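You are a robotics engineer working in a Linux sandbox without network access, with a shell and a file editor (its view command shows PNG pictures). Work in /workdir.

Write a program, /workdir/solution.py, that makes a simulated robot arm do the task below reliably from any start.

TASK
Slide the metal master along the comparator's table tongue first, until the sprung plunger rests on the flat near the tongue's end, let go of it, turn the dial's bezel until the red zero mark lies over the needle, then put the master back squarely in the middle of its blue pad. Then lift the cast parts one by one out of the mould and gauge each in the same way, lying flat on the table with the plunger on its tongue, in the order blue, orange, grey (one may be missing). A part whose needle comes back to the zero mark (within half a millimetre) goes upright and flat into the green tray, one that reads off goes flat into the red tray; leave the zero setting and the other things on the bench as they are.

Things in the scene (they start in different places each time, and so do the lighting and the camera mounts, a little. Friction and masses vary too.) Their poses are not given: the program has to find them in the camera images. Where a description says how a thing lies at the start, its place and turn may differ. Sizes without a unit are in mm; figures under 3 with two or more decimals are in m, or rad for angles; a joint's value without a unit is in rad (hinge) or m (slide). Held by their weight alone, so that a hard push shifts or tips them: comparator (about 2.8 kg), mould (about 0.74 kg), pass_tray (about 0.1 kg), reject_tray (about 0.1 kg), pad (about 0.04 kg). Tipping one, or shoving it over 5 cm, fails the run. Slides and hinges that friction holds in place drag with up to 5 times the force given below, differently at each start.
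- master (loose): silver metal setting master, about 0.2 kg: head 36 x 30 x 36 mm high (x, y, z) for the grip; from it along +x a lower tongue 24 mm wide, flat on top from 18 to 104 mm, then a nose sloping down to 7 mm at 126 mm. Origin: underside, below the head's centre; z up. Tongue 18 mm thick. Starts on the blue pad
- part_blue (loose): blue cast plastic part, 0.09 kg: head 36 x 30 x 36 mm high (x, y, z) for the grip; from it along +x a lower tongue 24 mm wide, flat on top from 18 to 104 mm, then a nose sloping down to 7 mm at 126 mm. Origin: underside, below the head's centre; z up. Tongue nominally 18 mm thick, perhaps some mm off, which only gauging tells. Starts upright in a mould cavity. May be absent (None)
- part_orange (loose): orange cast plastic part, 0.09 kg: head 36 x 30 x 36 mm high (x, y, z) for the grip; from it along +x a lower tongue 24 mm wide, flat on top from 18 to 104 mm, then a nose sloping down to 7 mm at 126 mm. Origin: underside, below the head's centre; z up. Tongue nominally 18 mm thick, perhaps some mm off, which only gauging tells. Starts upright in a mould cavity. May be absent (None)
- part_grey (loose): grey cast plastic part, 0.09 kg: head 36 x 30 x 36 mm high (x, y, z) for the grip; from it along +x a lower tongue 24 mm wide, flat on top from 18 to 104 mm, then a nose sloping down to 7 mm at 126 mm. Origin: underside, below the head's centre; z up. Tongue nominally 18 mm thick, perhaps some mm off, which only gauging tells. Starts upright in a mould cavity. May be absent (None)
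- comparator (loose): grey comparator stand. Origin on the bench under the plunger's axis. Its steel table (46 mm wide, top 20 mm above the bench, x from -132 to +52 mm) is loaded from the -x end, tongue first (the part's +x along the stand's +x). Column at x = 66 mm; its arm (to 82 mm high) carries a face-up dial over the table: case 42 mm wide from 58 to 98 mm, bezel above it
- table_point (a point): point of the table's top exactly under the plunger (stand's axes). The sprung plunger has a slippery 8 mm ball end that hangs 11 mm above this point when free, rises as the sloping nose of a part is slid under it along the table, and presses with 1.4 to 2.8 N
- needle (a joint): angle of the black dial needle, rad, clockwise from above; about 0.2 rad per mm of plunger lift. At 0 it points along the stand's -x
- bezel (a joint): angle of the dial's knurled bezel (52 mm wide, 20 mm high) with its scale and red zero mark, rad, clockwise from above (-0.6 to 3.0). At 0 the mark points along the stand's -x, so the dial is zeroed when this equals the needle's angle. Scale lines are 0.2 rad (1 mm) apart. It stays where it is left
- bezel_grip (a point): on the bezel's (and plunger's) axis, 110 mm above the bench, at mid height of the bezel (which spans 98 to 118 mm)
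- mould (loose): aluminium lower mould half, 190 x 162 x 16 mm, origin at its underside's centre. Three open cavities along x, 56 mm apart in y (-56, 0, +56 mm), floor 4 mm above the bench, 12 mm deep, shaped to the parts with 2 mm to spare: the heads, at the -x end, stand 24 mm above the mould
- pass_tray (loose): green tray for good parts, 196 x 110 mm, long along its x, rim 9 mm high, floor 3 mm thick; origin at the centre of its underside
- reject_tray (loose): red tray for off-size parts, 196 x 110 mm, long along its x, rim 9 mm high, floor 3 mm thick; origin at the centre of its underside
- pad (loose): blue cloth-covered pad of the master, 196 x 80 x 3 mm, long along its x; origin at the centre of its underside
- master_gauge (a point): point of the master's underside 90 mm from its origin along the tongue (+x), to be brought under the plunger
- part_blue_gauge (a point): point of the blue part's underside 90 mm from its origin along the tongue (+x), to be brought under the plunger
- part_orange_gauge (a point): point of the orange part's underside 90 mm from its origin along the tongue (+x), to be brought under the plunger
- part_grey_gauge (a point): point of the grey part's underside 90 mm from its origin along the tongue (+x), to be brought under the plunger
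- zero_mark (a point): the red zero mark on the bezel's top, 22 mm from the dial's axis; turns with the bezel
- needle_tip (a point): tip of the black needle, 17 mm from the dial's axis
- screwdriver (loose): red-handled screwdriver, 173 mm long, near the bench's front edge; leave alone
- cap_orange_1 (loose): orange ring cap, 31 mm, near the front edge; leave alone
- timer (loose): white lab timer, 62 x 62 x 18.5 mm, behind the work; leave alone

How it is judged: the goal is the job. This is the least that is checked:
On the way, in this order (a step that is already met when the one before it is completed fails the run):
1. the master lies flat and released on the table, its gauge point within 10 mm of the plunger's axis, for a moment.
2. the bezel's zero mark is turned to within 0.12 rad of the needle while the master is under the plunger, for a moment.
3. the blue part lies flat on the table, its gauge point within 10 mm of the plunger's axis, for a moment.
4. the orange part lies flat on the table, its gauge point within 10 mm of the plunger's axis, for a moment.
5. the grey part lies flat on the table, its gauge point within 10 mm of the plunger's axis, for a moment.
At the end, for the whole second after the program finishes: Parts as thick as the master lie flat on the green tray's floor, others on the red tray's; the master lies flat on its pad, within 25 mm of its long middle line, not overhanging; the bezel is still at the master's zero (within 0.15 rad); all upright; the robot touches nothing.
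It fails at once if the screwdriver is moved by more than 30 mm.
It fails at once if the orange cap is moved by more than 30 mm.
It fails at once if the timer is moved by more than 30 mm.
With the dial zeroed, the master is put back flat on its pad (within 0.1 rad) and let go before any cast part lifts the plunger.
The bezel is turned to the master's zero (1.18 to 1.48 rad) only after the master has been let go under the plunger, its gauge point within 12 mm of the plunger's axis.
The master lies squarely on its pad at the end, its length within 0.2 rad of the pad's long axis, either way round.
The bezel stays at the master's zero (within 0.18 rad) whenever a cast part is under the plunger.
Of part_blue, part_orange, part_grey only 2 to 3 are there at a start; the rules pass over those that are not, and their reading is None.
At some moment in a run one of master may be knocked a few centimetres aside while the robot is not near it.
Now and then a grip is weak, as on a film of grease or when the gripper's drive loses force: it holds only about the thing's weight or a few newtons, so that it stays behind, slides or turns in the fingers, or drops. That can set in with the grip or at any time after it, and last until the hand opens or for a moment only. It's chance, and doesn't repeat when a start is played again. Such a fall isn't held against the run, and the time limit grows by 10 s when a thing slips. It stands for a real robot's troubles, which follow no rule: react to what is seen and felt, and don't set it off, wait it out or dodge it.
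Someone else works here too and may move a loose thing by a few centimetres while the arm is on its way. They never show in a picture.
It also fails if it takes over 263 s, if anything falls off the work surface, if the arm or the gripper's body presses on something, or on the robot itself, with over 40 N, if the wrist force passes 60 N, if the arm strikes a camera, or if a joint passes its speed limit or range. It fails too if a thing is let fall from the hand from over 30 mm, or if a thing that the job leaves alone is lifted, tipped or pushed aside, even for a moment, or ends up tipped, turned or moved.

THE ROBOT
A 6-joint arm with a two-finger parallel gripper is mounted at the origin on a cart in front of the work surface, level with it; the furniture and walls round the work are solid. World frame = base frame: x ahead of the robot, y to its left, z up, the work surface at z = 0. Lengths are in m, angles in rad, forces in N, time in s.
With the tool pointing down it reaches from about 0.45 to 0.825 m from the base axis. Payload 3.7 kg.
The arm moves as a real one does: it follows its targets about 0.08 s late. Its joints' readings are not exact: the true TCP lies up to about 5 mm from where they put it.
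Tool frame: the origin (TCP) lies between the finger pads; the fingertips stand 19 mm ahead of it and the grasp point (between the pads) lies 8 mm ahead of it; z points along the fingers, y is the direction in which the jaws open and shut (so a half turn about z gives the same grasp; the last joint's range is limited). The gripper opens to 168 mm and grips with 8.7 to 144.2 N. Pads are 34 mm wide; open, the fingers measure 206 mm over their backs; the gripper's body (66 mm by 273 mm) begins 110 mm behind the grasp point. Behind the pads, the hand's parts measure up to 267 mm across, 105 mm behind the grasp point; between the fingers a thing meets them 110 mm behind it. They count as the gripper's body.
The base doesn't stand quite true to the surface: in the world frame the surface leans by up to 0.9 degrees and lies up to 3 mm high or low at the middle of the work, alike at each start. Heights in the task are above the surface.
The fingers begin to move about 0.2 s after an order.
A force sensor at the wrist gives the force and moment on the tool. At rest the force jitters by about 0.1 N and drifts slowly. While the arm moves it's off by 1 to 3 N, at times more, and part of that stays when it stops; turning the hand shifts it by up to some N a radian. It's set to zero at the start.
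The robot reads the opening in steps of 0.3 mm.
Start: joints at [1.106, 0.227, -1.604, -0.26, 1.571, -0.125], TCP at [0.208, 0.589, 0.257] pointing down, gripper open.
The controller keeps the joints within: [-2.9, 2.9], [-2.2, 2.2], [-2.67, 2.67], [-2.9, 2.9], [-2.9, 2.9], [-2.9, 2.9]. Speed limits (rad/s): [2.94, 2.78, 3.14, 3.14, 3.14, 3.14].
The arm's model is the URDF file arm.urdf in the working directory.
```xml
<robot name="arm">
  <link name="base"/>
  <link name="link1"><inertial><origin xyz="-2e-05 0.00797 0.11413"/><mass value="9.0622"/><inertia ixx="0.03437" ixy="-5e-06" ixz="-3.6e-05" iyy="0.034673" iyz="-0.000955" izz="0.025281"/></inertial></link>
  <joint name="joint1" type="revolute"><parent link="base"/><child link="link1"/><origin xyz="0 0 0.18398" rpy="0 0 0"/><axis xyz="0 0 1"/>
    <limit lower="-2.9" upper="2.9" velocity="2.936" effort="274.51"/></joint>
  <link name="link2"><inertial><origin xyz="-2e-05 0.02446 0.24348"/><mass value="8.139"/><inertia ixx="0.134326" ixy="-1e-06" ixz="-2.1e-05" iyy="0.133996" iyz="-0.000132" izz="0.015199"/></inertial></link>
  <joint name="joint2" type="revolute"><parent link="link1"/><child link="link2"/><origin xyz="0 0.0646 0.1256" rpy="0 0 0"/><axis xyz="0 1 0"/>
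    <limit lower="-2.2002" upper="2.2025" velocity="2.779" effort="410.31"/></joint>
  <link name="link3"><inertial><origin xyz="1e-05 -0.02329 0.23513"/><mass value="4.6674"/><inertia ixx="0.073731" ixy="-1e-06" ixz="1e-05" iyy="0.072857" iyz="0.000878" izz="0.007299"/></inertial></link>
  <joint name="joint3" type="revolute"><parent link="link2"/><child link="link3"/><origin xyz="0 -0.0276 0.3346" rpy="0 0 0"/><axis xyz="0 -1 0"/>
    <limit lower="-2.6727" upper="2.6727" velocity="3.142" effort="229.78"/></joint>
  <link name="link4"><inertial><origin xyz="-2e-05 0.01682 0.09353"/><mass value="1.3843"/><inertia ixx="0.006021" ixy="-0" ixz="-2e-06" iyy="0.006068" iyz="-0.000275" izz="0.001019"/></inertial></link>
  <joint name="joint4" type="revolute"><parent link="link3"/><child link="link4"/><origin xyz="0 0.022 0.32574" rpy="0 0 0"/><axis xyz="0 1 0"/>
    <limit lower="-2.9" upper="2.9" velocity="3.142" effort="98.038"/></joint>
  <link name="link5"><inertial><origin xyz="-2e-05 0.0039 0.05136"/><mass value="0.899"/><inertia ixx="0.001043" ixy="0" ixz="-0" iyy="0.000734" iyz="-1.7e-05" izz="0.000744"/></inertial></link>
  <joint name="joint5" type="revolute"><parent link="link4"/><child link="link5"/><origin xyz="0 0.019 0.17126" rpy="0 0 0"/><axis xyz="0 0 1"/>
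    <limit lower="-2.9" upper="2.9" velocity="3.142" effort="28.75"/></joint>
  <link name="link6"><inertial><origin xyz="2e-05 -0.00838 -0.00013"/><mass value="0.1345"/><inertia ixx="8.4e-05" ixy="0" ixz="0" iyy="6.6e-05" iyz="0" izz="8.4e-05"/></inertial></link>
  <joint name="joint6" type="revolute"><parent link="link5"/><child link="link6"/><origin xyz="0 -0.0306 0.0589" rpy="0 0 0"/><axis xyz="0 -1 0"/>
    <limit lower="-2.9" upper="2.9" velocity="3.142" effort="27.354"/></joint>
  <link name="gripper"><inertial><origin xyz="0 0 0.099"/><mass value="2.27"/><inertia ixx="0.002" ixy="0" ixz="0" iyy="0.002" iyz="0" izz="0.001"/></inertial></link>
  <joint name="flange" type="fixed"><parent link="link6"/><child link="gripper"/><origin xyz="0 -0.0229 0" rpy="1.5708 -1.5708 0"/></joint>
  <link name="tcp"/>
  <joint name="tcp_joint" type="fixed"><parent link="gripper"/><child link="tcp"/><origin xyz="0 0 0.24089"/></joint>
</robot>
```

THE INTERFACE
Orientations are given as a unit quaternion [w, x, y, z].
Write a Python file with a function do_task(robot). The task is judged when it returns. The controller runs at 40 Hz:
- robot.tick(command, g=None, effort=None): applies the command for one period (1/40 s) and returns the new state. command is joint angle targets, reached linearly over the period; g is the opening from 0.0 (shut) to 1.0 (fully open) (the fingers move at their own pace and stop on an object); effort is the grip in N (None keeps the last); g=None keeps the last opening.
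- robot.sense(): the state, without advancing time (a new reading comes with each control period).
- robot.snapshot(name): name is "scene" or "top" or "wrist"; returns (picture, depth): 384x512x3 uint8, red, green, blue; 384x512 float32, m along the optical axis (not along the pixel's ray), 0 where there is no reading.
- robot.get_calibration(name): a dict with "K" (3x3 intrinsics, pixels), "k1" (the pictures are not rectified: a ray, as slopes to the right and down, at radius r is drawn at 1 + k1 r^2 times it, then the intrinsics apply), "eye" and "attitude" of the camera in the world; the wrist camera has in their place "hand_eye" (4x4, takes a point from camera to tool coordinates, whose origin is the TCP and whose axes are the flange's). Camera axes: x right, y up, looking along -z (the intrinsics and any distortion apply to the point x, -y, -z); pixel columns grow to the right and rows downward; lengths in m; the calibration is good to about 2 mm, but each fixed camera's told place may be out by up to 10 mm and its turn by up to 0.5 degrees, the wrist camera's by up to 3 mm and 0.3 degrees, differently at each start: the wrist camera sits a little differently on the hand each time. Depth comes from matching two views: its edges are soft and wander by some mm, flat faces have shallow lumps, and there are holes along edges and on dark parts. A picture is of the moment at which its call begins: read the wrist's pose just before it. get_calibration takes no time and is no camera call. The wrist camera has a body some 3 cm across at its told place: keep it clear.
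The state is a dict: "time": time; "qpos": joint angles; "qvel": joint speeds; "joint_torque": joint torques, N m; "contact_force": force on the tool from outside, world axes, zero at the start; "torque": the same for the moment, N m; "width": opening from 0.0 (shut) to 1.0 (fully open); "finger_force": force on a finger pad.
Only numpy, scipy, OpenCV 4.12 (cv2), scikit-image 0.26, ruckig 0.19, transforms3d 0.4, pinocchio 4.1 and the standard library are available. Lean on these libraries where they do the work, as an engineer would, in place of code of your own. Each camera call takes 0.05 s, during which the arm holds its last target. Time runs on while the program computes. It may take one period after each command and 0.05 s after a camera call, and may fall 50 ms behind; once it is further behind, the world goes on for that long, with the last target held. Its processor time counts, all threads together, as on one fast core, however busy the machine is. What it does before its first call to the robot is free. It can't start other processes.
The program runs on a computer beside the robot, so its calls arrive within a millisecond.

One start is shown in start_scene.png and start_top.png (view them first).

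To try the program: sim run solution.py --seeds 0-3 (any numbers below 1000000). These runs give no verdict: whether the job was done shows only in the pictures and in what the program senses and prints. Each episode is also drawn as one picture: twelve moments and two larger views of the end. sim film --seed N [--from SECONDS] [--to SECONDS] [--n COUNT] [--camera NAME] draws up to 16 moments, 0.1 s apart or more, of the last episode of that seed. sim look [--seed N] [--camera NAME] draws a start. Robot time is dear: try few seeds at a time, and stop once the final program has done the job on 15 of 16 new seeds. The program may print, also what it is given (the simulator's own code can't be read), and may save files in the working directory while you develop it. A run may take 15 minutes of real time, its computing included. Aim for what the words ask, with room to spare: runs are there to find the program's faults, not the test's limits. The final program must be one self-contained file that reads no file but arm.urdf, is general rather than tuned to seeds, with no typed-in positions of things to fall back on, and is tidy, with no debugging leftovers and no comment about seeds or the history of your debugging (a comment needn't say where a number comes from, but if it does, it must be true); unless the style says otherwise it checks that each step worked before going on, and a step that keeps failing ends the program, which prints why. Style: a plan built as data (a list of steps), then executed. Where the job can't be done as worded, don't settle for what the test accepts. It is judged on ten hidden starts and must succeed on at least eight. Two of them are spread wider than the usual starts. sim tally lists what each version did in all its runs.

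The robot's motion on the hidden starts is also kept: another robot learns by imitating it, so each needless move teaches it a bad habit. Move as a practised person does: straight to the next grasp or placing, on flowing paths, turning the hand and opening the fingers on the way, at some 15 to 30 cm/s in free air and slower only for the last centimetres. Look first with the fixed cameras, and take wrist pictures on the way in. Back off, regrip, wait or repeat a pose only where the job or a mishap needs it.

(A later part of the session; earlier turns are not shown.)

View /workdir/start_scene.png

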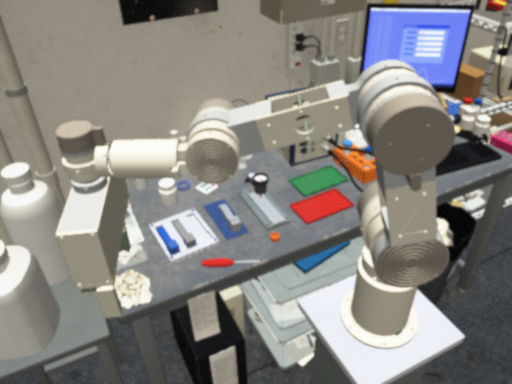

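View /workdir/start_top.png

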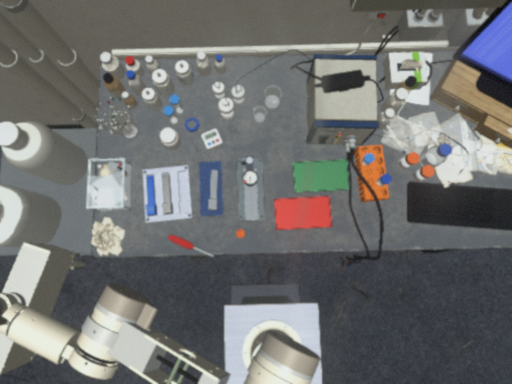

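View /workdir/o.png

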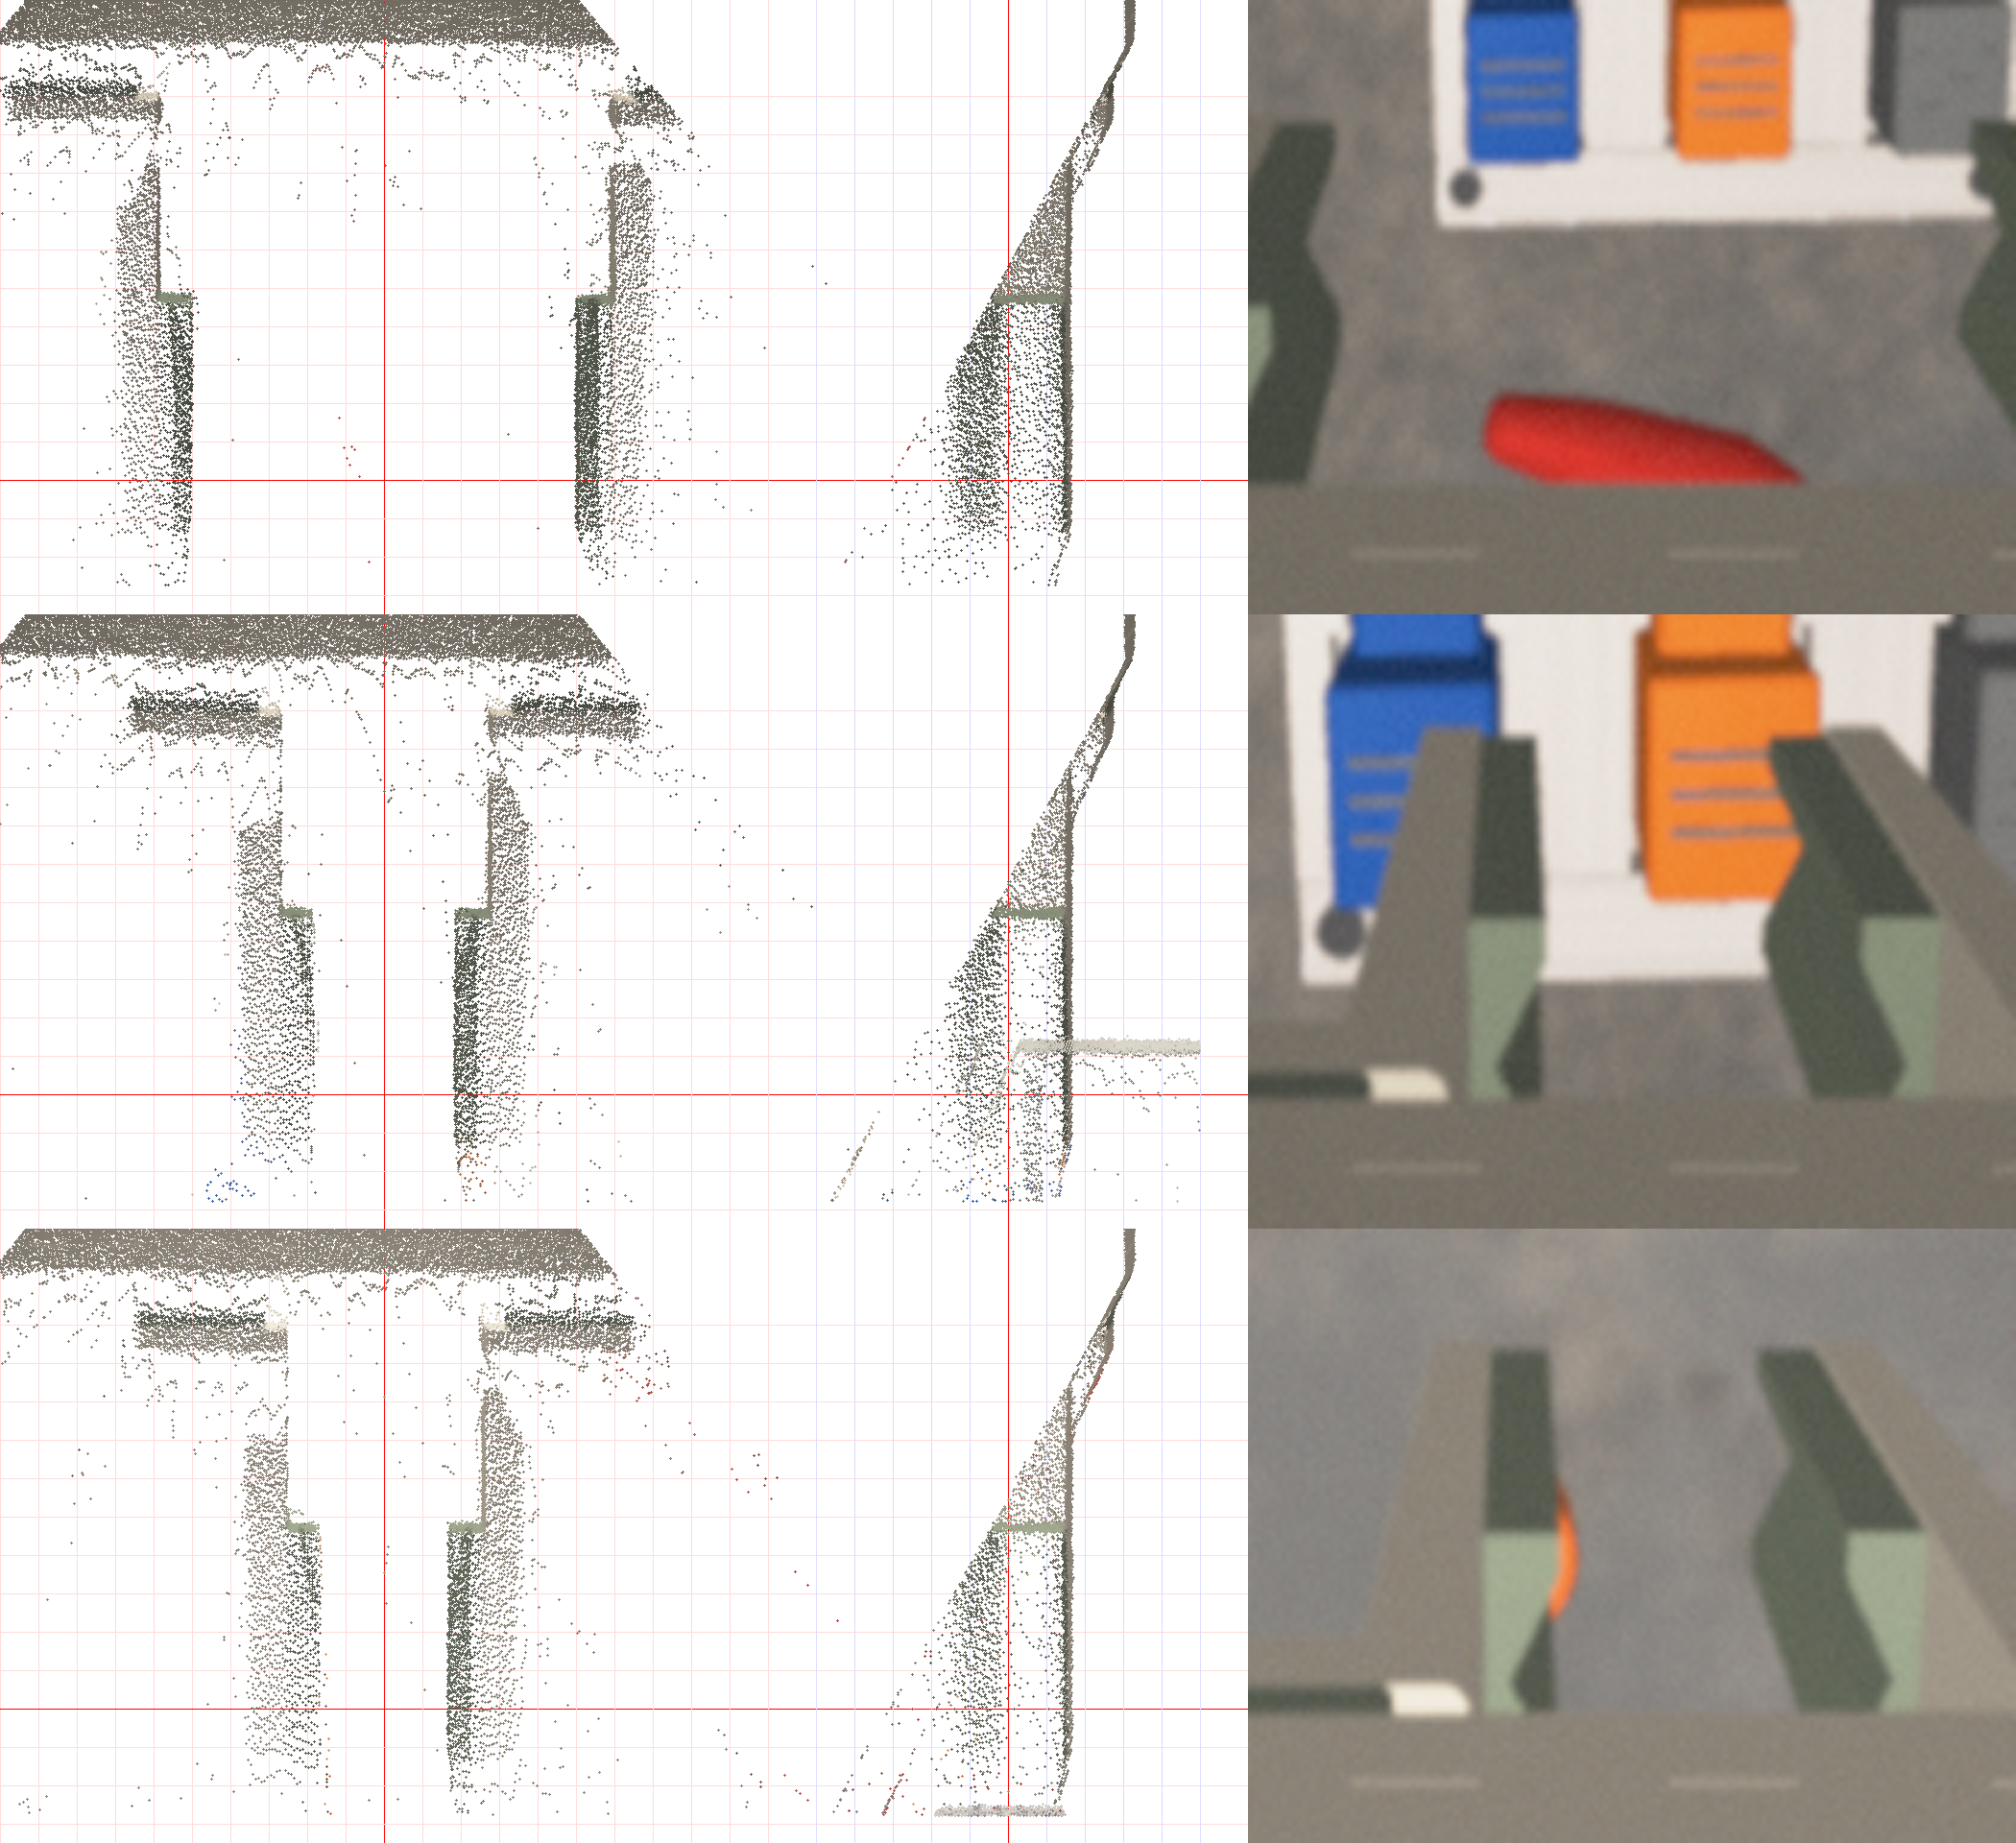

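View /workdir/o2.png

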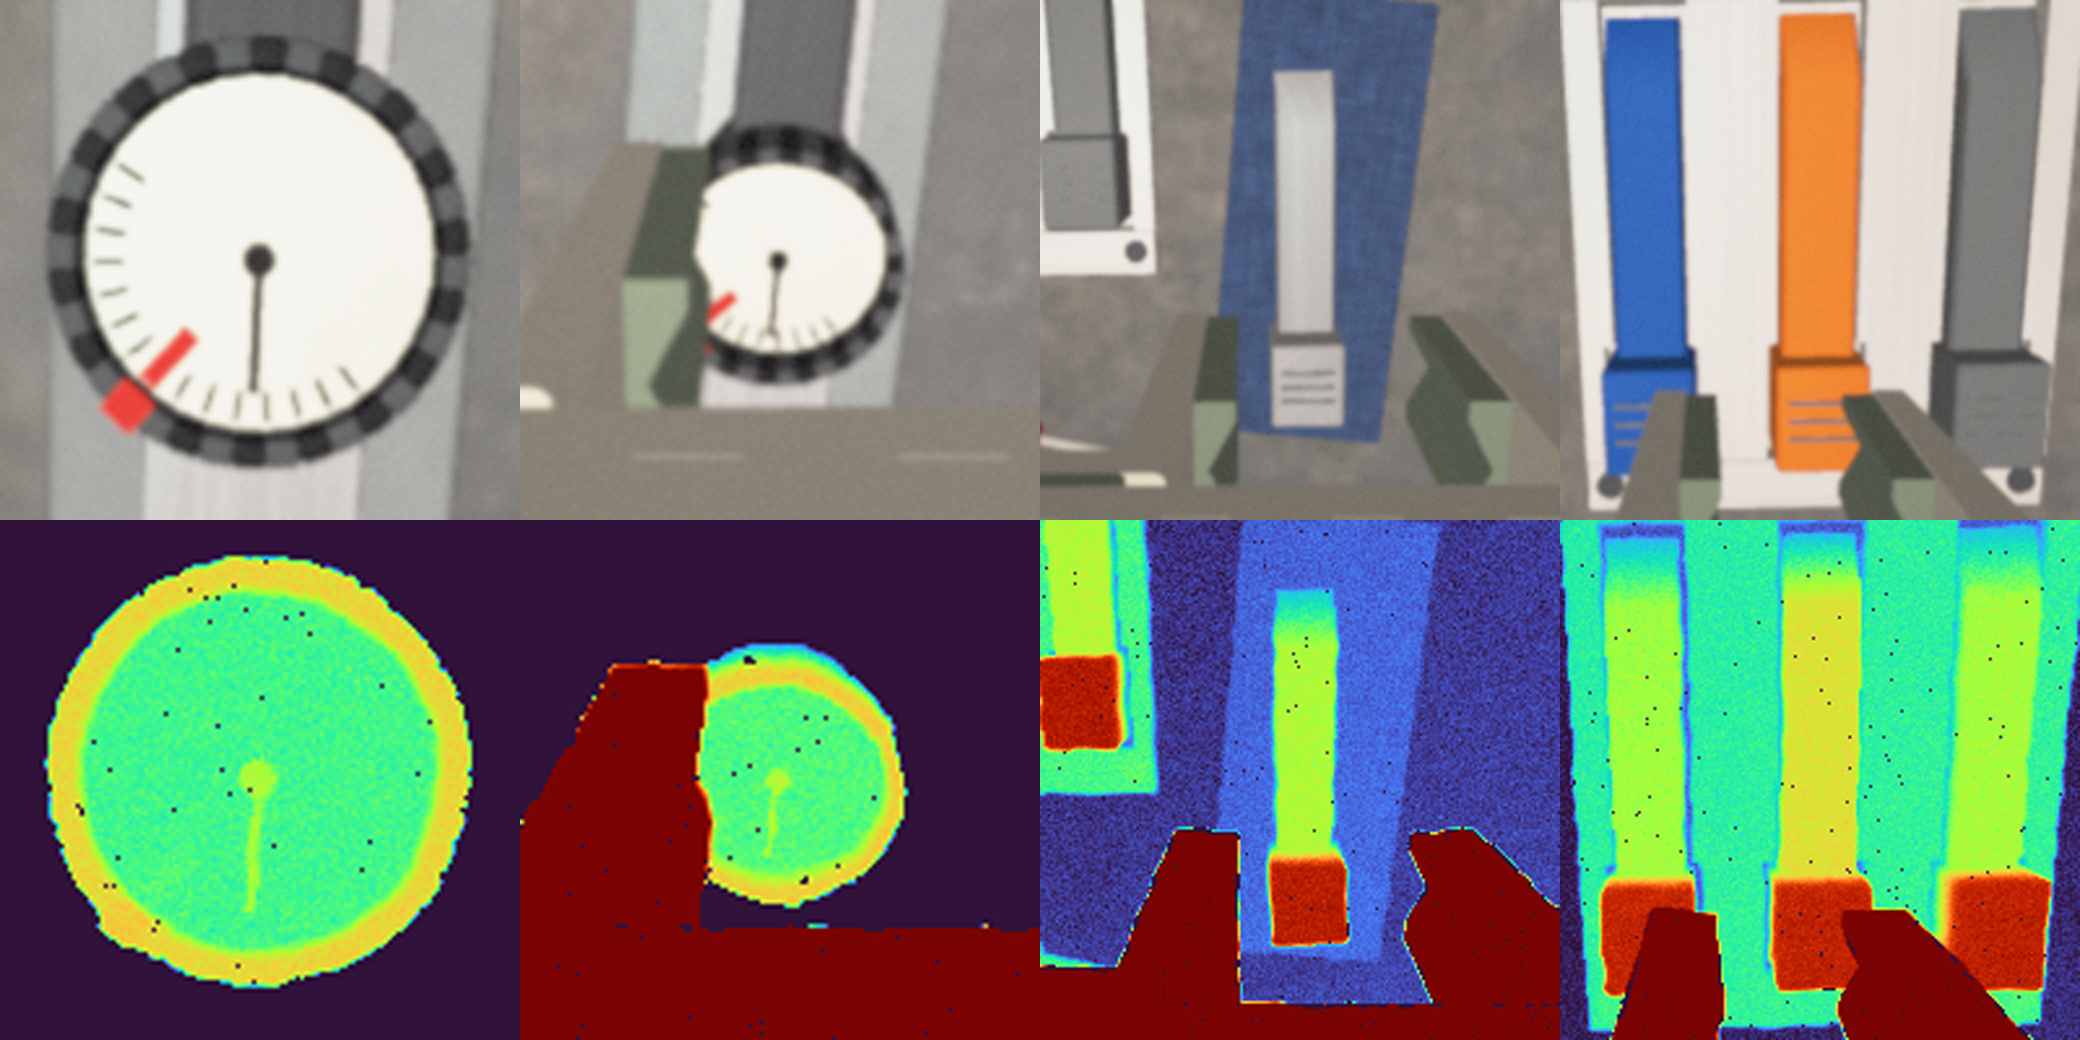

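```bash
cd /workdir; cat > dev/t.py <<'E'
import sys;sys.path.insert(0,'dev')
from base import *
import glob
np.set_printoptions(precision=2,suppress=True,linewidth=200)
R=[]
def meas(rgb,d,cal,w):
    P=View(rgb,d,cal,np.eye(4)).cloud().reshape(-1,3)*1e3;P=P[np.isfinite(P[:,0])];x,y,z=P.T;h=w*84;r=[]
    for s in (1,-1):
        a=s*y-h
        r.append(np.median(x[(a>11)&(a<17)&(z>-40)&(z<5)&(x>10)&(x<24)]))
        r.append(np.median(a[(a>3)&(a<15)&(z>-72)&(z<-55)&(x>3)&(x<12)]))
        r.append(np.median(z[(a>1)&(a<9)&(z>-55)&(z<-40)&(x>5)&(x<13)]))
    b=P[(x>26)&(x<40)&(z<-118)&(z>-160)&(abs(y)<60)];c=np.linalg.lstsq(np.c_[b[:,1],b[:,2]+140,np.ones(len(b))],b[:,0],rcond=None)[0]
    return r+[c[0]*1e3,c[1]*1e3,c[2]]
for f in sorted(glob.glob('data/p0_*')):
    d=pickle.load(open(f,'rb'));R.append(meas(*d['wrist'],d['wrist_cal'],1))
R=np.array(R);print(R[:12]);print(R.mean(0),R.std(0))
out,log=pickle.load(open('data/p1.pkl','rb'))
for s,(rgb,d),cal in out[:11]: print(round(s['width'],2),np.array(meas(rgb,d,cal,s['width'])))
# profiles
s,(rgb,d),cal=out[8];v=View(rgb,d,cal,fk(s['qpos']));P=v.cloud().reshape(-1,3);P=P[np.isfinite(P[:,0])]
c=plane(P[(P[:,0]>.36)]);P[:,2]-=c[0]*(P[:,0]-.55)+c[1]*(P[:,1]-.1)+c[2]
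Ps=[P]
s,(rgb,d),cal=out[6];v=View(rgb,d,cal,fk(s['qpos']));P=v.cloud().reshape(-1,3);P=P[np.isfinite(P[:,0])]
c=plane(P[(P[:,0]>.36)]);P[:,2]-=c[0]*(P[:,0]-.55)+c[1]*(P[:,1]-.1)+c[2];Ps.append(P)
P=np.vstack(Ps);k=P[(P[:,2]>.115)&(P[:,2]<.121)&(abs(P[:,0]-.59)<.04)&(abs(P[:,1]+.04)<.05)];c=(k.min(0)+k.max(0))/2;print(c*1e3,(k.max(0)-k.min(0))*1e3)
a=-.095;Q=(P-[c[0],c[1],0])@np.array([[np.cos(a),-np.sin(a),0],[np.sin(a),np.cos(a),0],[0,0,1]])*1e3
im=np.full((1500,1500,3),255,'u1')
for g in range(0,1500,50):cv2.line(im,(g,0),(g,1500),(220,220,220));cv2.line(im,(0,g),(1500,g),(220,220,220))
for p in Q[(abs(Q[:,1])<45)&(Q[:,2]<125)]:im[int(700-p[2]*5)%1500,int(800+p[0]*5)%1500]=0
for p in Q[(abs(Q[:,0]+65)<25)&(Q[:,2]<50)&(Q[:,1]>-240)&(Q[:,1]<55)]:im[int(1000-p[2]*5)%1500,int(300-p[1]*5)%1500]=0
for p in Q[(Q[:,2]>6)&(Q[:,2]<125)&(abs(Q[:,1])<48)]:im[int(1250-p[1]*5)%1500,int(800+p[0]*5)%1500]=cv2.applyColorMap(np.uint8([[p[2]*2]]),cv2.COLORMAP_TURBO)[0,0]
cv2.imwrite('o.png',im)
# box
for f in sorted(glob.glob('data/p0_*'))[:8]:
    d=pickle.load(open(f,'rb'));P=View(*d['top'],d['top_cal']).cloud().reshape(-1,3);P=P[np.isfinite(P[:,0])]
    c=plane(P[(P[:,0]>.36)&(P[:,0]<.85)&(P[:,1]>-.3)&(P[:,1]<.5)]);P[:,2]-=c[0]*(P[:,0]-.55)+c[1]*(P[:,1]-.1)+c[2]
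    b=P[(P[:,2]>.14)&(P[:,0]>.6)&(P[:,0]<.82)&(P[:,1]<-.08)&(P[:,1]>-.26)]*1e3;print(np.percentile(b,[1,50,99],axis=0).ravel())
E
python dev/t.py
cat > dev/t2.py <<'E'
import sys;sys.path.insert(0,'dev')
from base import *
np.set_printoptions(precision=4,suppress=True,linewidth=200)
out,log=pickle.load(open('data/p1.pkl','rb'))
t=np.array([s['time'] for q,s in log]);qc=np.array([q for q,s in log]);qm=np.array([s['qpos'] for q,s in log])
T=np.arange(.025,10.5,.025);I=lambda a,T:np.stack([np.interp(T,t,a[:,j]) for j in range(6)],1)
qc=I(qc,T);qm=I(qm,T);v=np.gradient(qm,.025,axis=0);a=np.gradient(v,.025,axis=0)
Ma=np.array([pin.rnea(M,D,q,vv,aa)-pin.rnea(M,D,q,0*vv,0*aa) for q,vv,aa in zip(qm,v,a)])
for j in range(6):
    A=np.c_[v[:,j],Ma[:,j],a[:,j],np.tanh(v[:,j]/.01),np.ones(len(T))];c,*_=np.linalg.lstsq(A,qc[:,j]-qm[:,j],rcond=None);print(j,c,np.std(A@c-qc[:,j]+qm[:,j]))
q=np.array([0,.2,-2.2,-.8,1.57,0])
for r in (.44,.42,.41,.40,.395,.39,.385,.38):
    print(r,[ik(pose([r,0,z,0]),q)[2].round(3) for z in (.04,.055,.08,.12)],ik(pose([r,0,.055,0]),q))
E
python dev/t2.py
```

View /workdir/o.png

```text
[[ 14.49   8.4  -46.75  15.51   8.73 -46.23  -2.85  -3.44  31.15]
 [ 17.     8.13 -47.42  17.43   9.   -47.65  -0.49  -5.24  33.5 ]
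 [ 15.84   6.25 -47.22  15.72  11.47 -46.43   0.89  -4.92  32.17]
 [ 15.61   9.03 -47.03  15.59   8.22 -47.88   0.72  -4.74  31.84]
 [ 19.1    8.9  -45.51  19.89   8.27 -45.57  -2.84  -3.89  35.39]
 [ 17.08   7.41 -47.57  17.     9.9  -46.88   2.51  -5.7   33.45]
 [ 17.02   9.42 -48.05  16.97   8.31 -48.66   0.6   -5.19  33.21]
 [ 17.95   8.45 -44.72  17.67   9.02 -43.83   2.08  -4.59  34.05]
 [ 14.63   9.31 -45.67  14.96   8.32 -45.22  -1.18  -4.4   31.  ]
 [ 15.52   6.38 -45.92  15.43  11.23 -44.64   0.66  -3.73  31.64]
 [ 17.08   9.95 -46.47  17.28   8.11 -46.76  -0.7   -0.56  32.93]
 [ 15.89   7.27 -47.47  16.72  10.4  -46.35  -2.94  -3.72  32.49]]
[ 16.61   8.1  -47.    16.98   9.33 -46.71  -0.83  -3.5   32.9 ] [1.32 1.3  1.17 1.36 1.21 1.29 2.07 2.01 1.29]
0.6 [ 15.71   9.15 -46.95  16.06   8.48 -47.59   0.96  -5.07  31.84]
0.25 [ 16.21   9.05 -47.13  16.     8.24 -47.19   0.89  -5.02  31.84]
0.22 [ 16.13   9.04 -47.14  16.06   8.3  -47.26   0.8   -4.94  31.84]
0.3 [ 16.06   9.02 -47.23  15.97   8.33 -47.33   0.9   -4.3   31.84]
0.3 [ 16.06   8.84 -47.32  16.04   8.34 -47.28   0.6   -4.77  31.83]
0.3 [ 16.04   8.97 -47.23  15.93   8.36 -47.23   0.94  -4.42  31.84]
0.2 [ 16.12   9.19 -47.21  16.11   8.51 -47.34   1.07  -4.39  31.84]
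0.1 [ 16.13   9.25 -47.17  15.82   6.49 -47.14   0.88  -4.63  31.83]
0.4 [ 15.96   8.78 -47.3   16.     8.47 -47.37   0.65  -5.06  31.84]
0.4 [ 16.06   8.86 -47.22  15.92   8.58 -47.36   1.03  -4.92  31.84]
0.4 [ 15.8    8.93 -47.28  15.96   8.68 -47.32   0.99  -4.46  31.84]
[575.22 -20.99 117.38] [50.44 51.88  4.75]
[ 706.29 -258.59  142.25  753.39 -200.32  202.87  818.59 -143.17  210.45]
[ 700.75 -258.97  145.65  753.87 -204.08  202.36  819.06 -151.14  226.7 ]
[ 694.1  -258.64  144.4   752.23 -197.11  203.57  818.95 -133.67  236.03]
[ 703.17 -258.64  143.12  752.69 -201.84  203.55  818.51 -146.53  210.75]
[ 696.29 -258.89  143.95  751.27 -201.97  203.85  819.33 -145.44  232.46]
[ 700.06 -259.16  142.    753.49 -200.26  203.72  818.89 -144.25  226.15]
[ 698.51 -259.16  143.64  753.05 -201.92  203.26  818.96 -145.49  233.3 ]
[ 689.76 -258.63  142.03  749.24 -200.94  203.26  817.91 -142.26  233.61]
0 [ 0.0718  0.0002  0.0041  0.0005 -0.0003] 0.000974812573995999
1 [ 0.0731  0.      0.0048 -0.      0.0008] 0.0017300101518056452
2 [0.0739 0.0004 0.0027 0.0012 0.0004] 0.0012847621160173256
3 [0.075  0.001  0.0021 0.0008 0.0003] 0.0007181824149756742
4 [ 0.0784  0.0001  0.0016 -0.001  -0.    ] 0.00020593529088047815
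5 [ 0.0749  0.1245  0.0018  0.0005 -0.0001] 0.0009477664649609073
0.44 [np.float64(-2.513), np.float64(-2.505), np.float64(-2.485), np.float64(-2.436)] [-0.1782  0.1651 -2.5053 -1.0996  1.5708 -0.1782]
0.42 [np.float64(-2.577), np.float64(-2.569), np.float64(-2.547), np.float64(-2.493)] [-0.1868  0.1173 -2.5685 -1.115   1.5708 -0.1868]
0.41 [np.float64(-2.609), np.float64(-2.6), np.float64(-2.577), np.float64(-2.521)] [-0.1914  0.0921 -2.5999 -1.1212  1.5708 -0.1914]
0.4 [np.float64(-2.64), np.float64(-2.631), np.float64(-2.607), np.float64(-2.549)] [-0.1963  0.0659 -2.631  -1.1261  1.5708 -0.1963]
0.395 [np.float64(-2.656), np.float64(-2.646), np.float64(-2.622), np.float64(-2.562)] [-0.1988  0.0523 -2.6465 -1.1281  1.5708 -0.1988]
0.39 [np.float64(-2.672), np.float64(-2.662), np.float64(-2.637), np.float64(-2.576)] [-0.2014  0.0384 -2.6619 -1.1296  1.5708 -0.2014]
0.385 [np.float64(-2.687), np.float64(-2.677), np.float64(-2.651), np.float64(-2.589)] [-0.204   0.0241 -2.6773 -1.1306  1.5708 -0.204 ]
0.38 [np.float64(-2.703), np.float64(-2.693), np.float64(-2.666), np.float64(-2.602)] [-0.2067  0.0094 -2.6927 -1.1312  1.5708 -0.2067]
```

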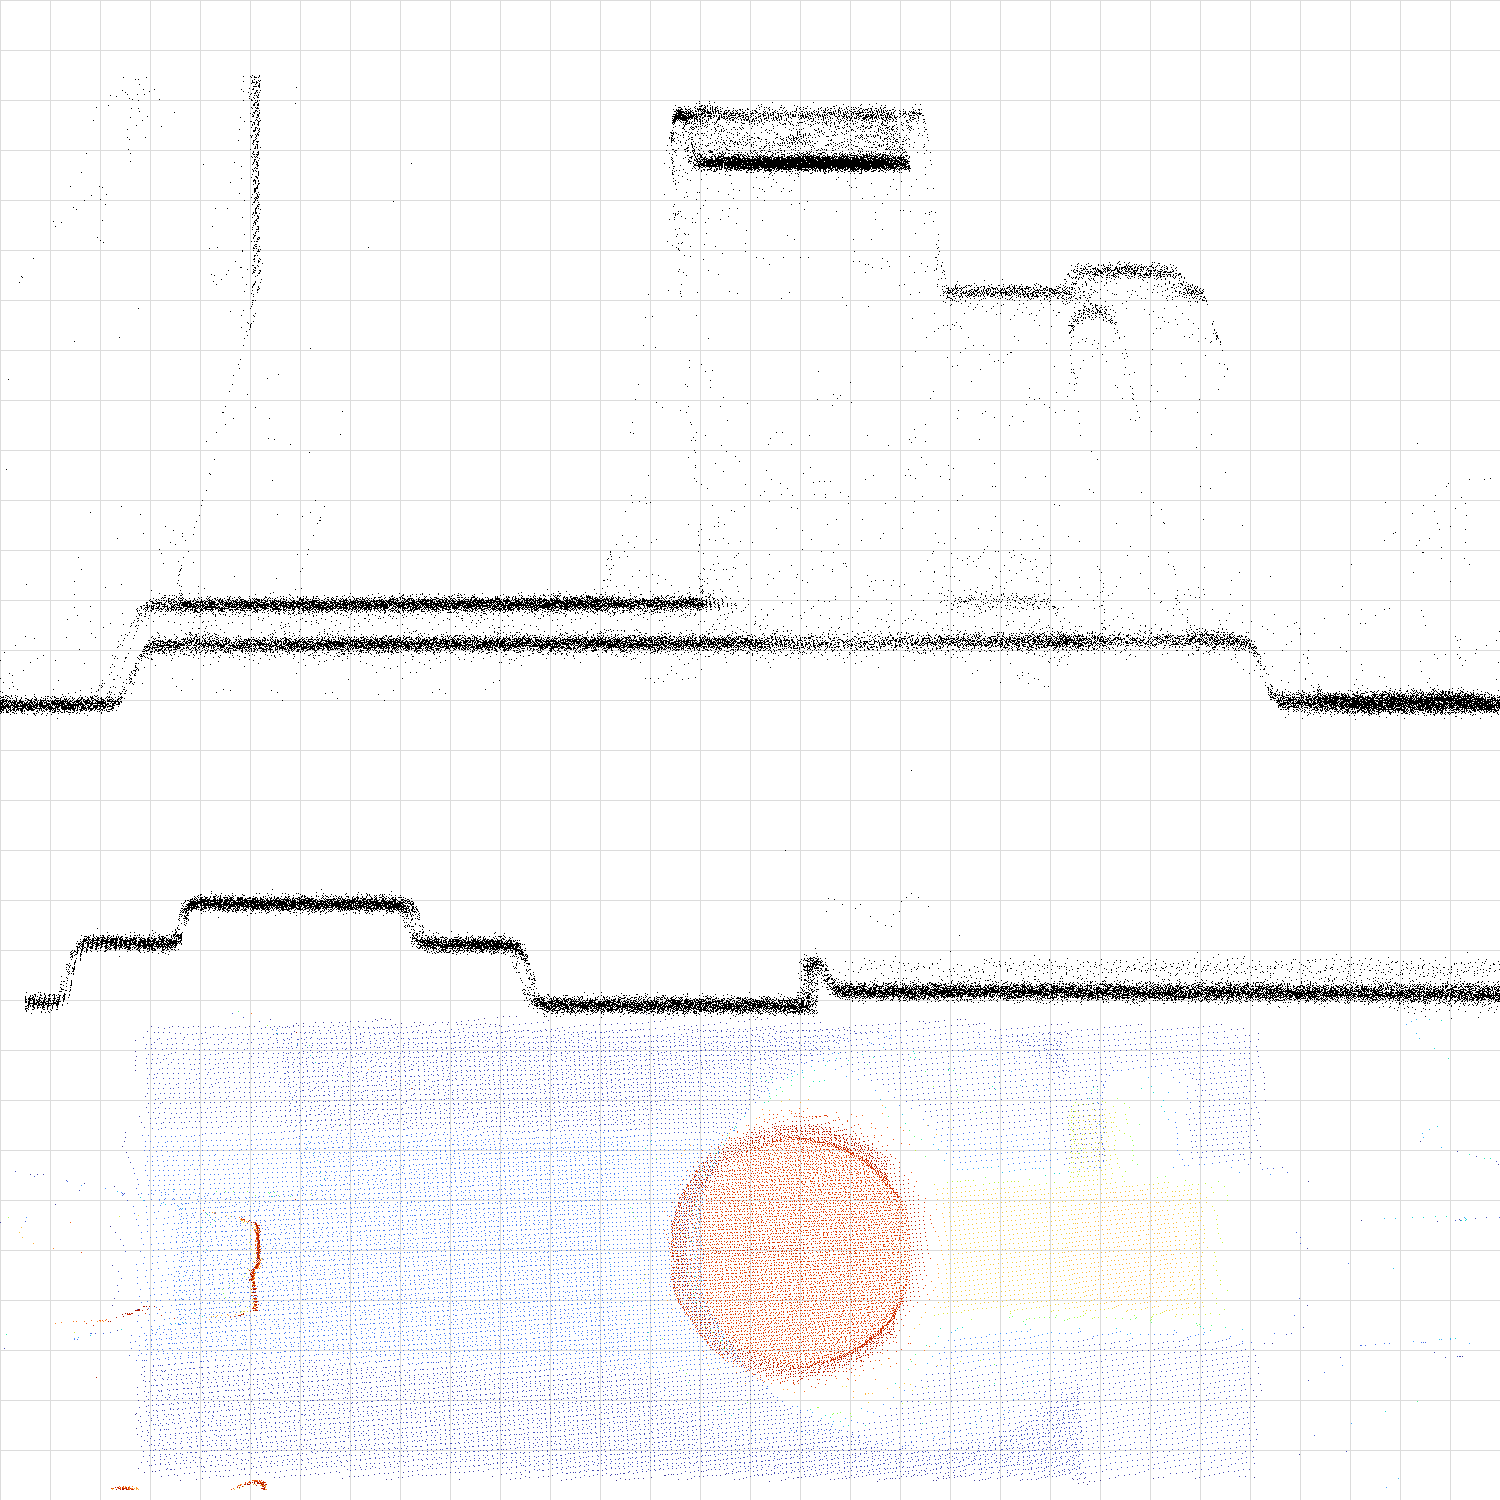

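```bash
cd /workdir; cat > solution.py <<'E'
"""Zero a dial comparator on its master, then gauge the cast parts and sort them into trays.

The overhead camera gives the layout; the wrist camera finds each thing again on the way in and
checks the grip and every placing. The job is a list of steps (see make_plan). A step that goes
wrong raises Mishap, is tidied up and tried again; one that keeps failing ends the program.

Poses are 4x4 matrices in the world frame. The "hand" frame is the tool frame turned over, so that
like every thing on the bench it has z up: origin at the TCP, x towards the wrist camera.
"""
from collections import namedtuple
from itertools import product

import cv2
import numpy as np
import pinocchio as pin
import ruckig
from numpy.linalg import inv, norm
from scipy import ndimage
from transforms3d.quaternions import quat2mat

cv2.setNumThreads(1)

MM = 1e-3
DT = 1 / 40
TRIES = 5

# Arm and hand
MODEL = pin.buildModelFromUrdf("arm.urdf")
DATA = MODEL.createData()
TCP = MODEL.getFrameId("tcp")
FLIP = np.diag([1.0, -1.0, -1.0, 1.0])
JOINT_RANGE = np.array([2.88, 2.18, 2.665, 2.88, 2.88, 2.88])
SHOULDER_OFFSET = 78 * MM          # of the arm's plane from the base axis
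REACH = (0.395, 0.82)              # of the upright hand, just above the bench
STROKE = 168 * MM
FINGERTIP = 19 * MM
GRIP_FORCE, BEZEL_FORCE, LOOSE_FORCE = 60.0, 40.0, 12.0
BUMP_FORCE, TOUCH_FORCE, GIVE_FORCE = 20.0, 9.0, 2.5

Pace = namedtuple("Pace", "speed acceleration jerk")
FREE, SLIDE, FINE = Pace(0.26, 0.7, 3.0), Pace(0.13, 0.5, 2.5), Pace(0.08, 0.4, 1.8)
TURN_RADIUS = 0.17                 # a turn of the hand counts as an arc of this radius

# Things
CAST_PARTS = ("blue", "orange", "grey")
PARTS = ("master",) + CAST_PARTS
HEAD_TOP, TONGUE_TOP, NOSE_X, GAUGE_X, MIDDLE_X = 36 * MM, 18 * MM, 126 * MM, 90 * MM, 54 * MM
TABLE_TOP, NEEDLE_TOP, BEZEL_TOP = 20 * MM, 113 * MM, 118 * MM
BEZEL_WIDTH = 52 * MM
FLOOR = 3 * MM                     # top of the pad and of a tray's floor
RAD_PER_MM = 0.2
TOLERANCE = 0.5 * RAD_PER_MM
HEADROOM = 12 * MM                 # kept over everything while travelling


class Mishap(Exception):
    """A step did not go as it should."""


# ------------------------------------------------------------------------------------ geometry

def frame(x=0.0, y=0.0, z=0.0, yaw=0.0):
    c, s = np.cos(yaw), np.sin(yaw)
    return np.array([[c, -s, 0, x], [s, c, 0, y], [0, 0, 1, z], [0, 0, 0, 1]])


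def plane_frame(slope_x, slope_y, height):
    """Frame on the plane z = slope_x x + slope_y y + height."""
    return from_vector([0, 0, height, 0, np.arctan(slope_y), -np.arctan(slope_x)])


def apply(pose, points):
    points = np.asarray(points)
    return (points.reshape(-1, 3) @ pose[:3, :3].T + pose[:3, 3]).reshape(points.shape)


def wrap(angle):
    return (angle + np.pi) % (2 * np.pi) - np.pi


def yaw_of(pose):
    return np.arctan2(pose[1, 0], pose[0, 0])


def tilt_of(pose):
    return np.arccos(np.clip(pose[2, 2], -1, 1))


def close_to(a, b, distance, angle):
    between = inv(a) @ b
    return norm(between[:3, 3]) < distance and norm(pin.log3(between[:3, :3])) < angle


def arm_heading(x, y):
    return np.arctan2(y, x) - np.arcsin(SHOULDER_OFFSET / np.hypot(x, y))


def to_vector(pose):
    """(x, y, z, yaw, tilt about x, tilt about y), the yaw unwound as the last joint needs it."""
    tilt = np.array([-pose[1, 2], pose[0, 2], 0]) / np.sinc(tilt_of(pose) / np.pi)
    heading = arm_heading(*pose[:2, 3])
    yaw = heading + wrap(yaw_of(pin.exp3(-tilt) @ pose[:3, :3]) - heading)
    return np.r_[pose[:3, 3], yaw, tilt[:2]]


def from_vector(vector):
    pose = frame(*vector[:4])
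    pose[:3, :3] = pin.exp3(np.array([vector[4], vector[5], 0.0])) @ pose[:3, :3]
    return pose


def robust_fit(design, values, bands, ridge=1e-9):
    """Linear least squares over the rows within ever narrower bands; returns fit and inliers."""
    fit = np.zeros(design.shape[1])
    for band in bands:
        kept = np.abs(values - design @ fit) < band
        rows = design[kept]
        fit = np.linalg.solve(rows.T @ rows + np.eye(len(fit)) * ridge, rows.T @ values[kept])
    return fit, np.abs(values - design @ fit) < bands[-1]


# ------------------------------------------------------------------- shapes (arguments in mm)

def slab(x0, x1, half_width, top, step=3):
    """Points covering a level rectangle."""
    xs = np.linspace(x0, x1, 1 + int(np.ceil((x1 - x0) / step)))
    ys = np.linspace(-half_width, half_width, 1 + int(np.ceil(2 * half_width / step)))
    return np.array([(x, y, top) for x in xs for y in ys]) * MM


def sides(x0, x1, half_width):
    """Edge samples (x, y, outward normal) along both sides of a strip."""
    return np.array([(x * MM, side * half_width * MM, 0, side)
                     for x in np.arange(x0 + 3, x1 - 2, 3) for side in (-1, 1)])


def rectangle(x0, x1, half_width):
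    ends = [(x * MM, y * MM, side, 0)
            for y in np.arange(3 - half_width, half_width - 2, 3) for x, side in ((x0, -1), (x1, 1))]
    return np.vstack([sides(x0, x1, half_width), ends])


def circle(radius):
    normals = np.array([(np.cos(a), np.sin(a)) for a in np.radians(np.arange(0, 360, 4))])
    return np.hstack([normals * radius * MM, normals])


# A face is told from its surroundings by lying within `depth` of `top`, or else by its colour.
Face = namedtuple("Face", "edge top depth colour", defaults=(None, None))


def part_faces(thickness=TONGUE_TOP, depth=2.2 * MM):
    return [Face(rectangle(-18, 18, 15), HEAD_TOP, 3.5 * MM), Face(sides(20, 104, 12), thickness, depth)]


def part_solid(thickness):
    return np.vstack([slab(-18, 18, 15, 36), slab(21, 108, 12, thickness / MM), slab(111, 126, 12, 14)])


FACES = {
    "comparator": [Face(rectangle(-132, 52, 23), TABLE_TOP, 3 * MM),
                   Face(rectangle(-132, 92, 45), 12 * MM, 3 * MM),
                   Face(circle(26), BEZEL_TOP, 3 * MM)],
    "mould": [Face(rectangle(-95, 95, 81), 16 * MM, 4 * MM)],
    "pad": [Face(rectangle(-98, 98, 40), FLOOR, colour="blue")],
    "green tray": [Face(rectangle(-98, 98, 55), 8 * MM, colour="green")],
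    "red tray": [Face(rectangle(-98, 98, 55), 8 * MM, colour="red")],
}
ROUGH_PART = part_faces(depth=4.5 * MM)
HEAD_CORE, TONGUE_CORE = slab(-13, 13, 10, 36), slab(28, 97, 7, 18)
TRAY_SOLID = np.vstack([slab(-98, 98, 55, 3, 7),
                        np.c_[rectangle(-96, 96, 53)[:, :2], np.full(len(rectangle(-96, 96, 53)), 9 * MM)]])
DIAL_SOLID = np.array([p for p in slab(-28, 28, 28, 118) if norm(p[:2]) <= 28 * MM])
SOLIDS = {
    "comparator": np.vstack([slab(-132, 92, 45, 12, 5), slab(-132, 52, 23, 20, 4), slab(30, 80, 30, 86, 5)]),
    "mould": slab(-95, 95, 81, 16, 5),
    "pad": slab(-98, 98, 40, 3, 7),
    "green tray": TRAY_SOLID,
    "red tray": TRAY_SOLID,
}

# Boxes are (centre x, centre y, half length, half width, underside) and open upwards.
PART_BOXES = np.array([(0, 0, 18, 15, 0), (72, 0, 54, 12, 0)]) * MM


def hand_boxes(opening):
    """The two fingers, the gripper's body and the wrist camera."""
    finger = opening / MM / 2 + 9.5
    return np.array([(0, finger, 17, 9.5, -19), (0, -finger, 17, 9.5, -19),
                     (0, 0, 33, 137, 93), (81, 21, 18, 18, 183)]) * MM


def undersides(boxes):
    return np.vstack([slab(-length, length, width, bottom, 18) + (x * MM, y * MM, 0)
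                      for x, y, length, width, bottom in boxes / MM])


def clearance(pose, boxes, points):
    """Least distance from boxes at a pose to the points; negative where they overlap."""
    local = apply(inv(pose), points)
    local = local[(np.abs(local[:, :2]) < 0.16).all(axis=1) & (local[:, 2] > boxes[:, 4].min() - 0.01)]
    gaps = np.dstack([np.abs(local[:, None, :2] - boxes[:, :2]) - boxes[:, 2:4], boxes[:, 4] - local[:, 2:]])
    return (norm(np.maximum(gaps, 0), axis=2) + np.minimum(gaps.max(axis=2), 0)).min(initial=1.0)


# ---------------------------------------------------------------------------------- perception

class Lens:
    def __init__(self, calibration):
        self.K, self.k1 = calibration["K"], calibration["k1"]
        pixels = np.dstack(np.meshgrid(np.arange(512.0), np.arange(384.0))).reshape(-1, 1, 2)
        slopes = cv2.undistortPoints(pixels, self.K, np.array([self.k1, 0, 0, 0])).reshape(384, 512, 2)
        self.rays = np.dstack([slopes[..., 0], -slopes[..., 1], -np.ones((384, 512))]).astype(np.float32)

    def project(self, points):
        slopes = points[..., :2] * (1, -1) / np.maximum(-points[..., 2:], MM)
        slopes *= 1 + self.k1 * np.minimum((slopes ** 2).sum(axis=-1, keepdims=True), 4)
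        return (slopes * self.K[0, 0] + self.K[:2, 2]).astype(np.float32)


class View:
    """One picture with its depth, the camera's pose and the bench's plane as it shows there."""

    def __init__(self, picture, depth, lens, pose):
        self.picture, self.lens, self.pose = picture, lens, pose
        self.depth = np.where(depth > 0, depth, np.nan).astype(np.float32)
        self.bench, self.tint = np.eye(4), np.ones(3)
        self.grain = pose[2, 3] / lens.K[0, 0]

    def cloud(self, step=1):
        return apply(self.pose, self.lens.rays[::step, ::step] * self.depth[::step, ::step, None])

    def find_bench(self, guess, band):
        points = apply(inv(guess), self.cloud(6)).reshape(-1, 3)
        colours = self.picture[::6, ::6].reshape(-1, 3)
        plain = (np.abs(points[:, 2]) < band) & (np.ptp(colours, axis=1) < 0.3 * colours.max(axis=1))
        self.bench = guess
        if plain.sum() > 100:
            x, y, z = points[plain].T
            level = np.percentile(z, 40)
            bands = np.array([8, 6, 4, 2.5, 1.5]) * MM + self.grain / 2
            fit, kept = robust_fit(np.c_[x - x.mean(), y - y.mean(), np.ones_like(x)], z - level, bands,
                                   (0.02, 0.02, 1e-9))
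            self.bench = guess @ plane_frame(*fit[:2], level + fit[2] - fit[0] * x.mean() - fit[1] * y.mean())
            self.tint = np.median(colours[plain][kept], axis=0)
        return self

    def on_bench(self, pose):
        """The pose laid flat on the bench."""
        local = inv(self.bench) @ pose
        return self.bench @ frame(*local[:2, 3], 0, yaw_of(local))

    def sample(self, pose, points):
        """Height in the pose's frame (nan if unknown) and colour seen towards each of its points."""
        to_camera = inv(self.pose) @ pose
        local = apply(to_camera, points)
        pixels = self.lens.project(local).reshape(points.shape[0], -1, 2)
        depth = cv2.remap(self.depth, pixels, None, cv2.INTER_LINEAR, borderValue=np.nan)
        colour = cv2.remap(self.picture, pixels, None, cv2.INTER_LINEAR)
        eye = inv(to_camera)[2, 3]
        height = eye + (points[..., 2] - eye) * depth.reshape(points.shape[:-1]) / -local[..., 2]
        return height, colour.reshape(points.shape) / self.tint

    def face_mask(self, pose, face, xy):
        """+1 where the face shows at the points xy, -1 where it does not, 0 where that is hidden."""
        depth = (face.depth or 0) + max(self.grain - 1.2 * MM, 0) * 0.7
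        height, colour = self.sample(pose, np.dstack([xy, np.full(xy.shape[:-1], face.top - depth / 2)]))
        if face.colour:
            return np.where(has_colour(colour, face.colour), 1, np.where(height < face.top + 5 * MM, -1, 0))
        return np.where(np.abs(height - face.top) <= depth, 1, np.where(height < face.top, -1, 0))


def has_colour(colours, name):
    red, green, blue = np.moveaxis(colours, -1, 0)
    return {"red": (red > 1.7 * green) & (green < 1.5 * blue),
            "orange": (red > 1.3 * green) & (green >= 1.5 * blue),
            "green": (green > 1.3 * red) & (green > 1.15 * blue),
            "blue": (blue > 1.45 * red) & (blue > 1.15 * green)}[name]


def grid(half, step):
    """Square grid of (x, y) about the origin, x along the rows' index."""
    ticks = np.arange(-round(half / step), round(half / step) + 1) * step
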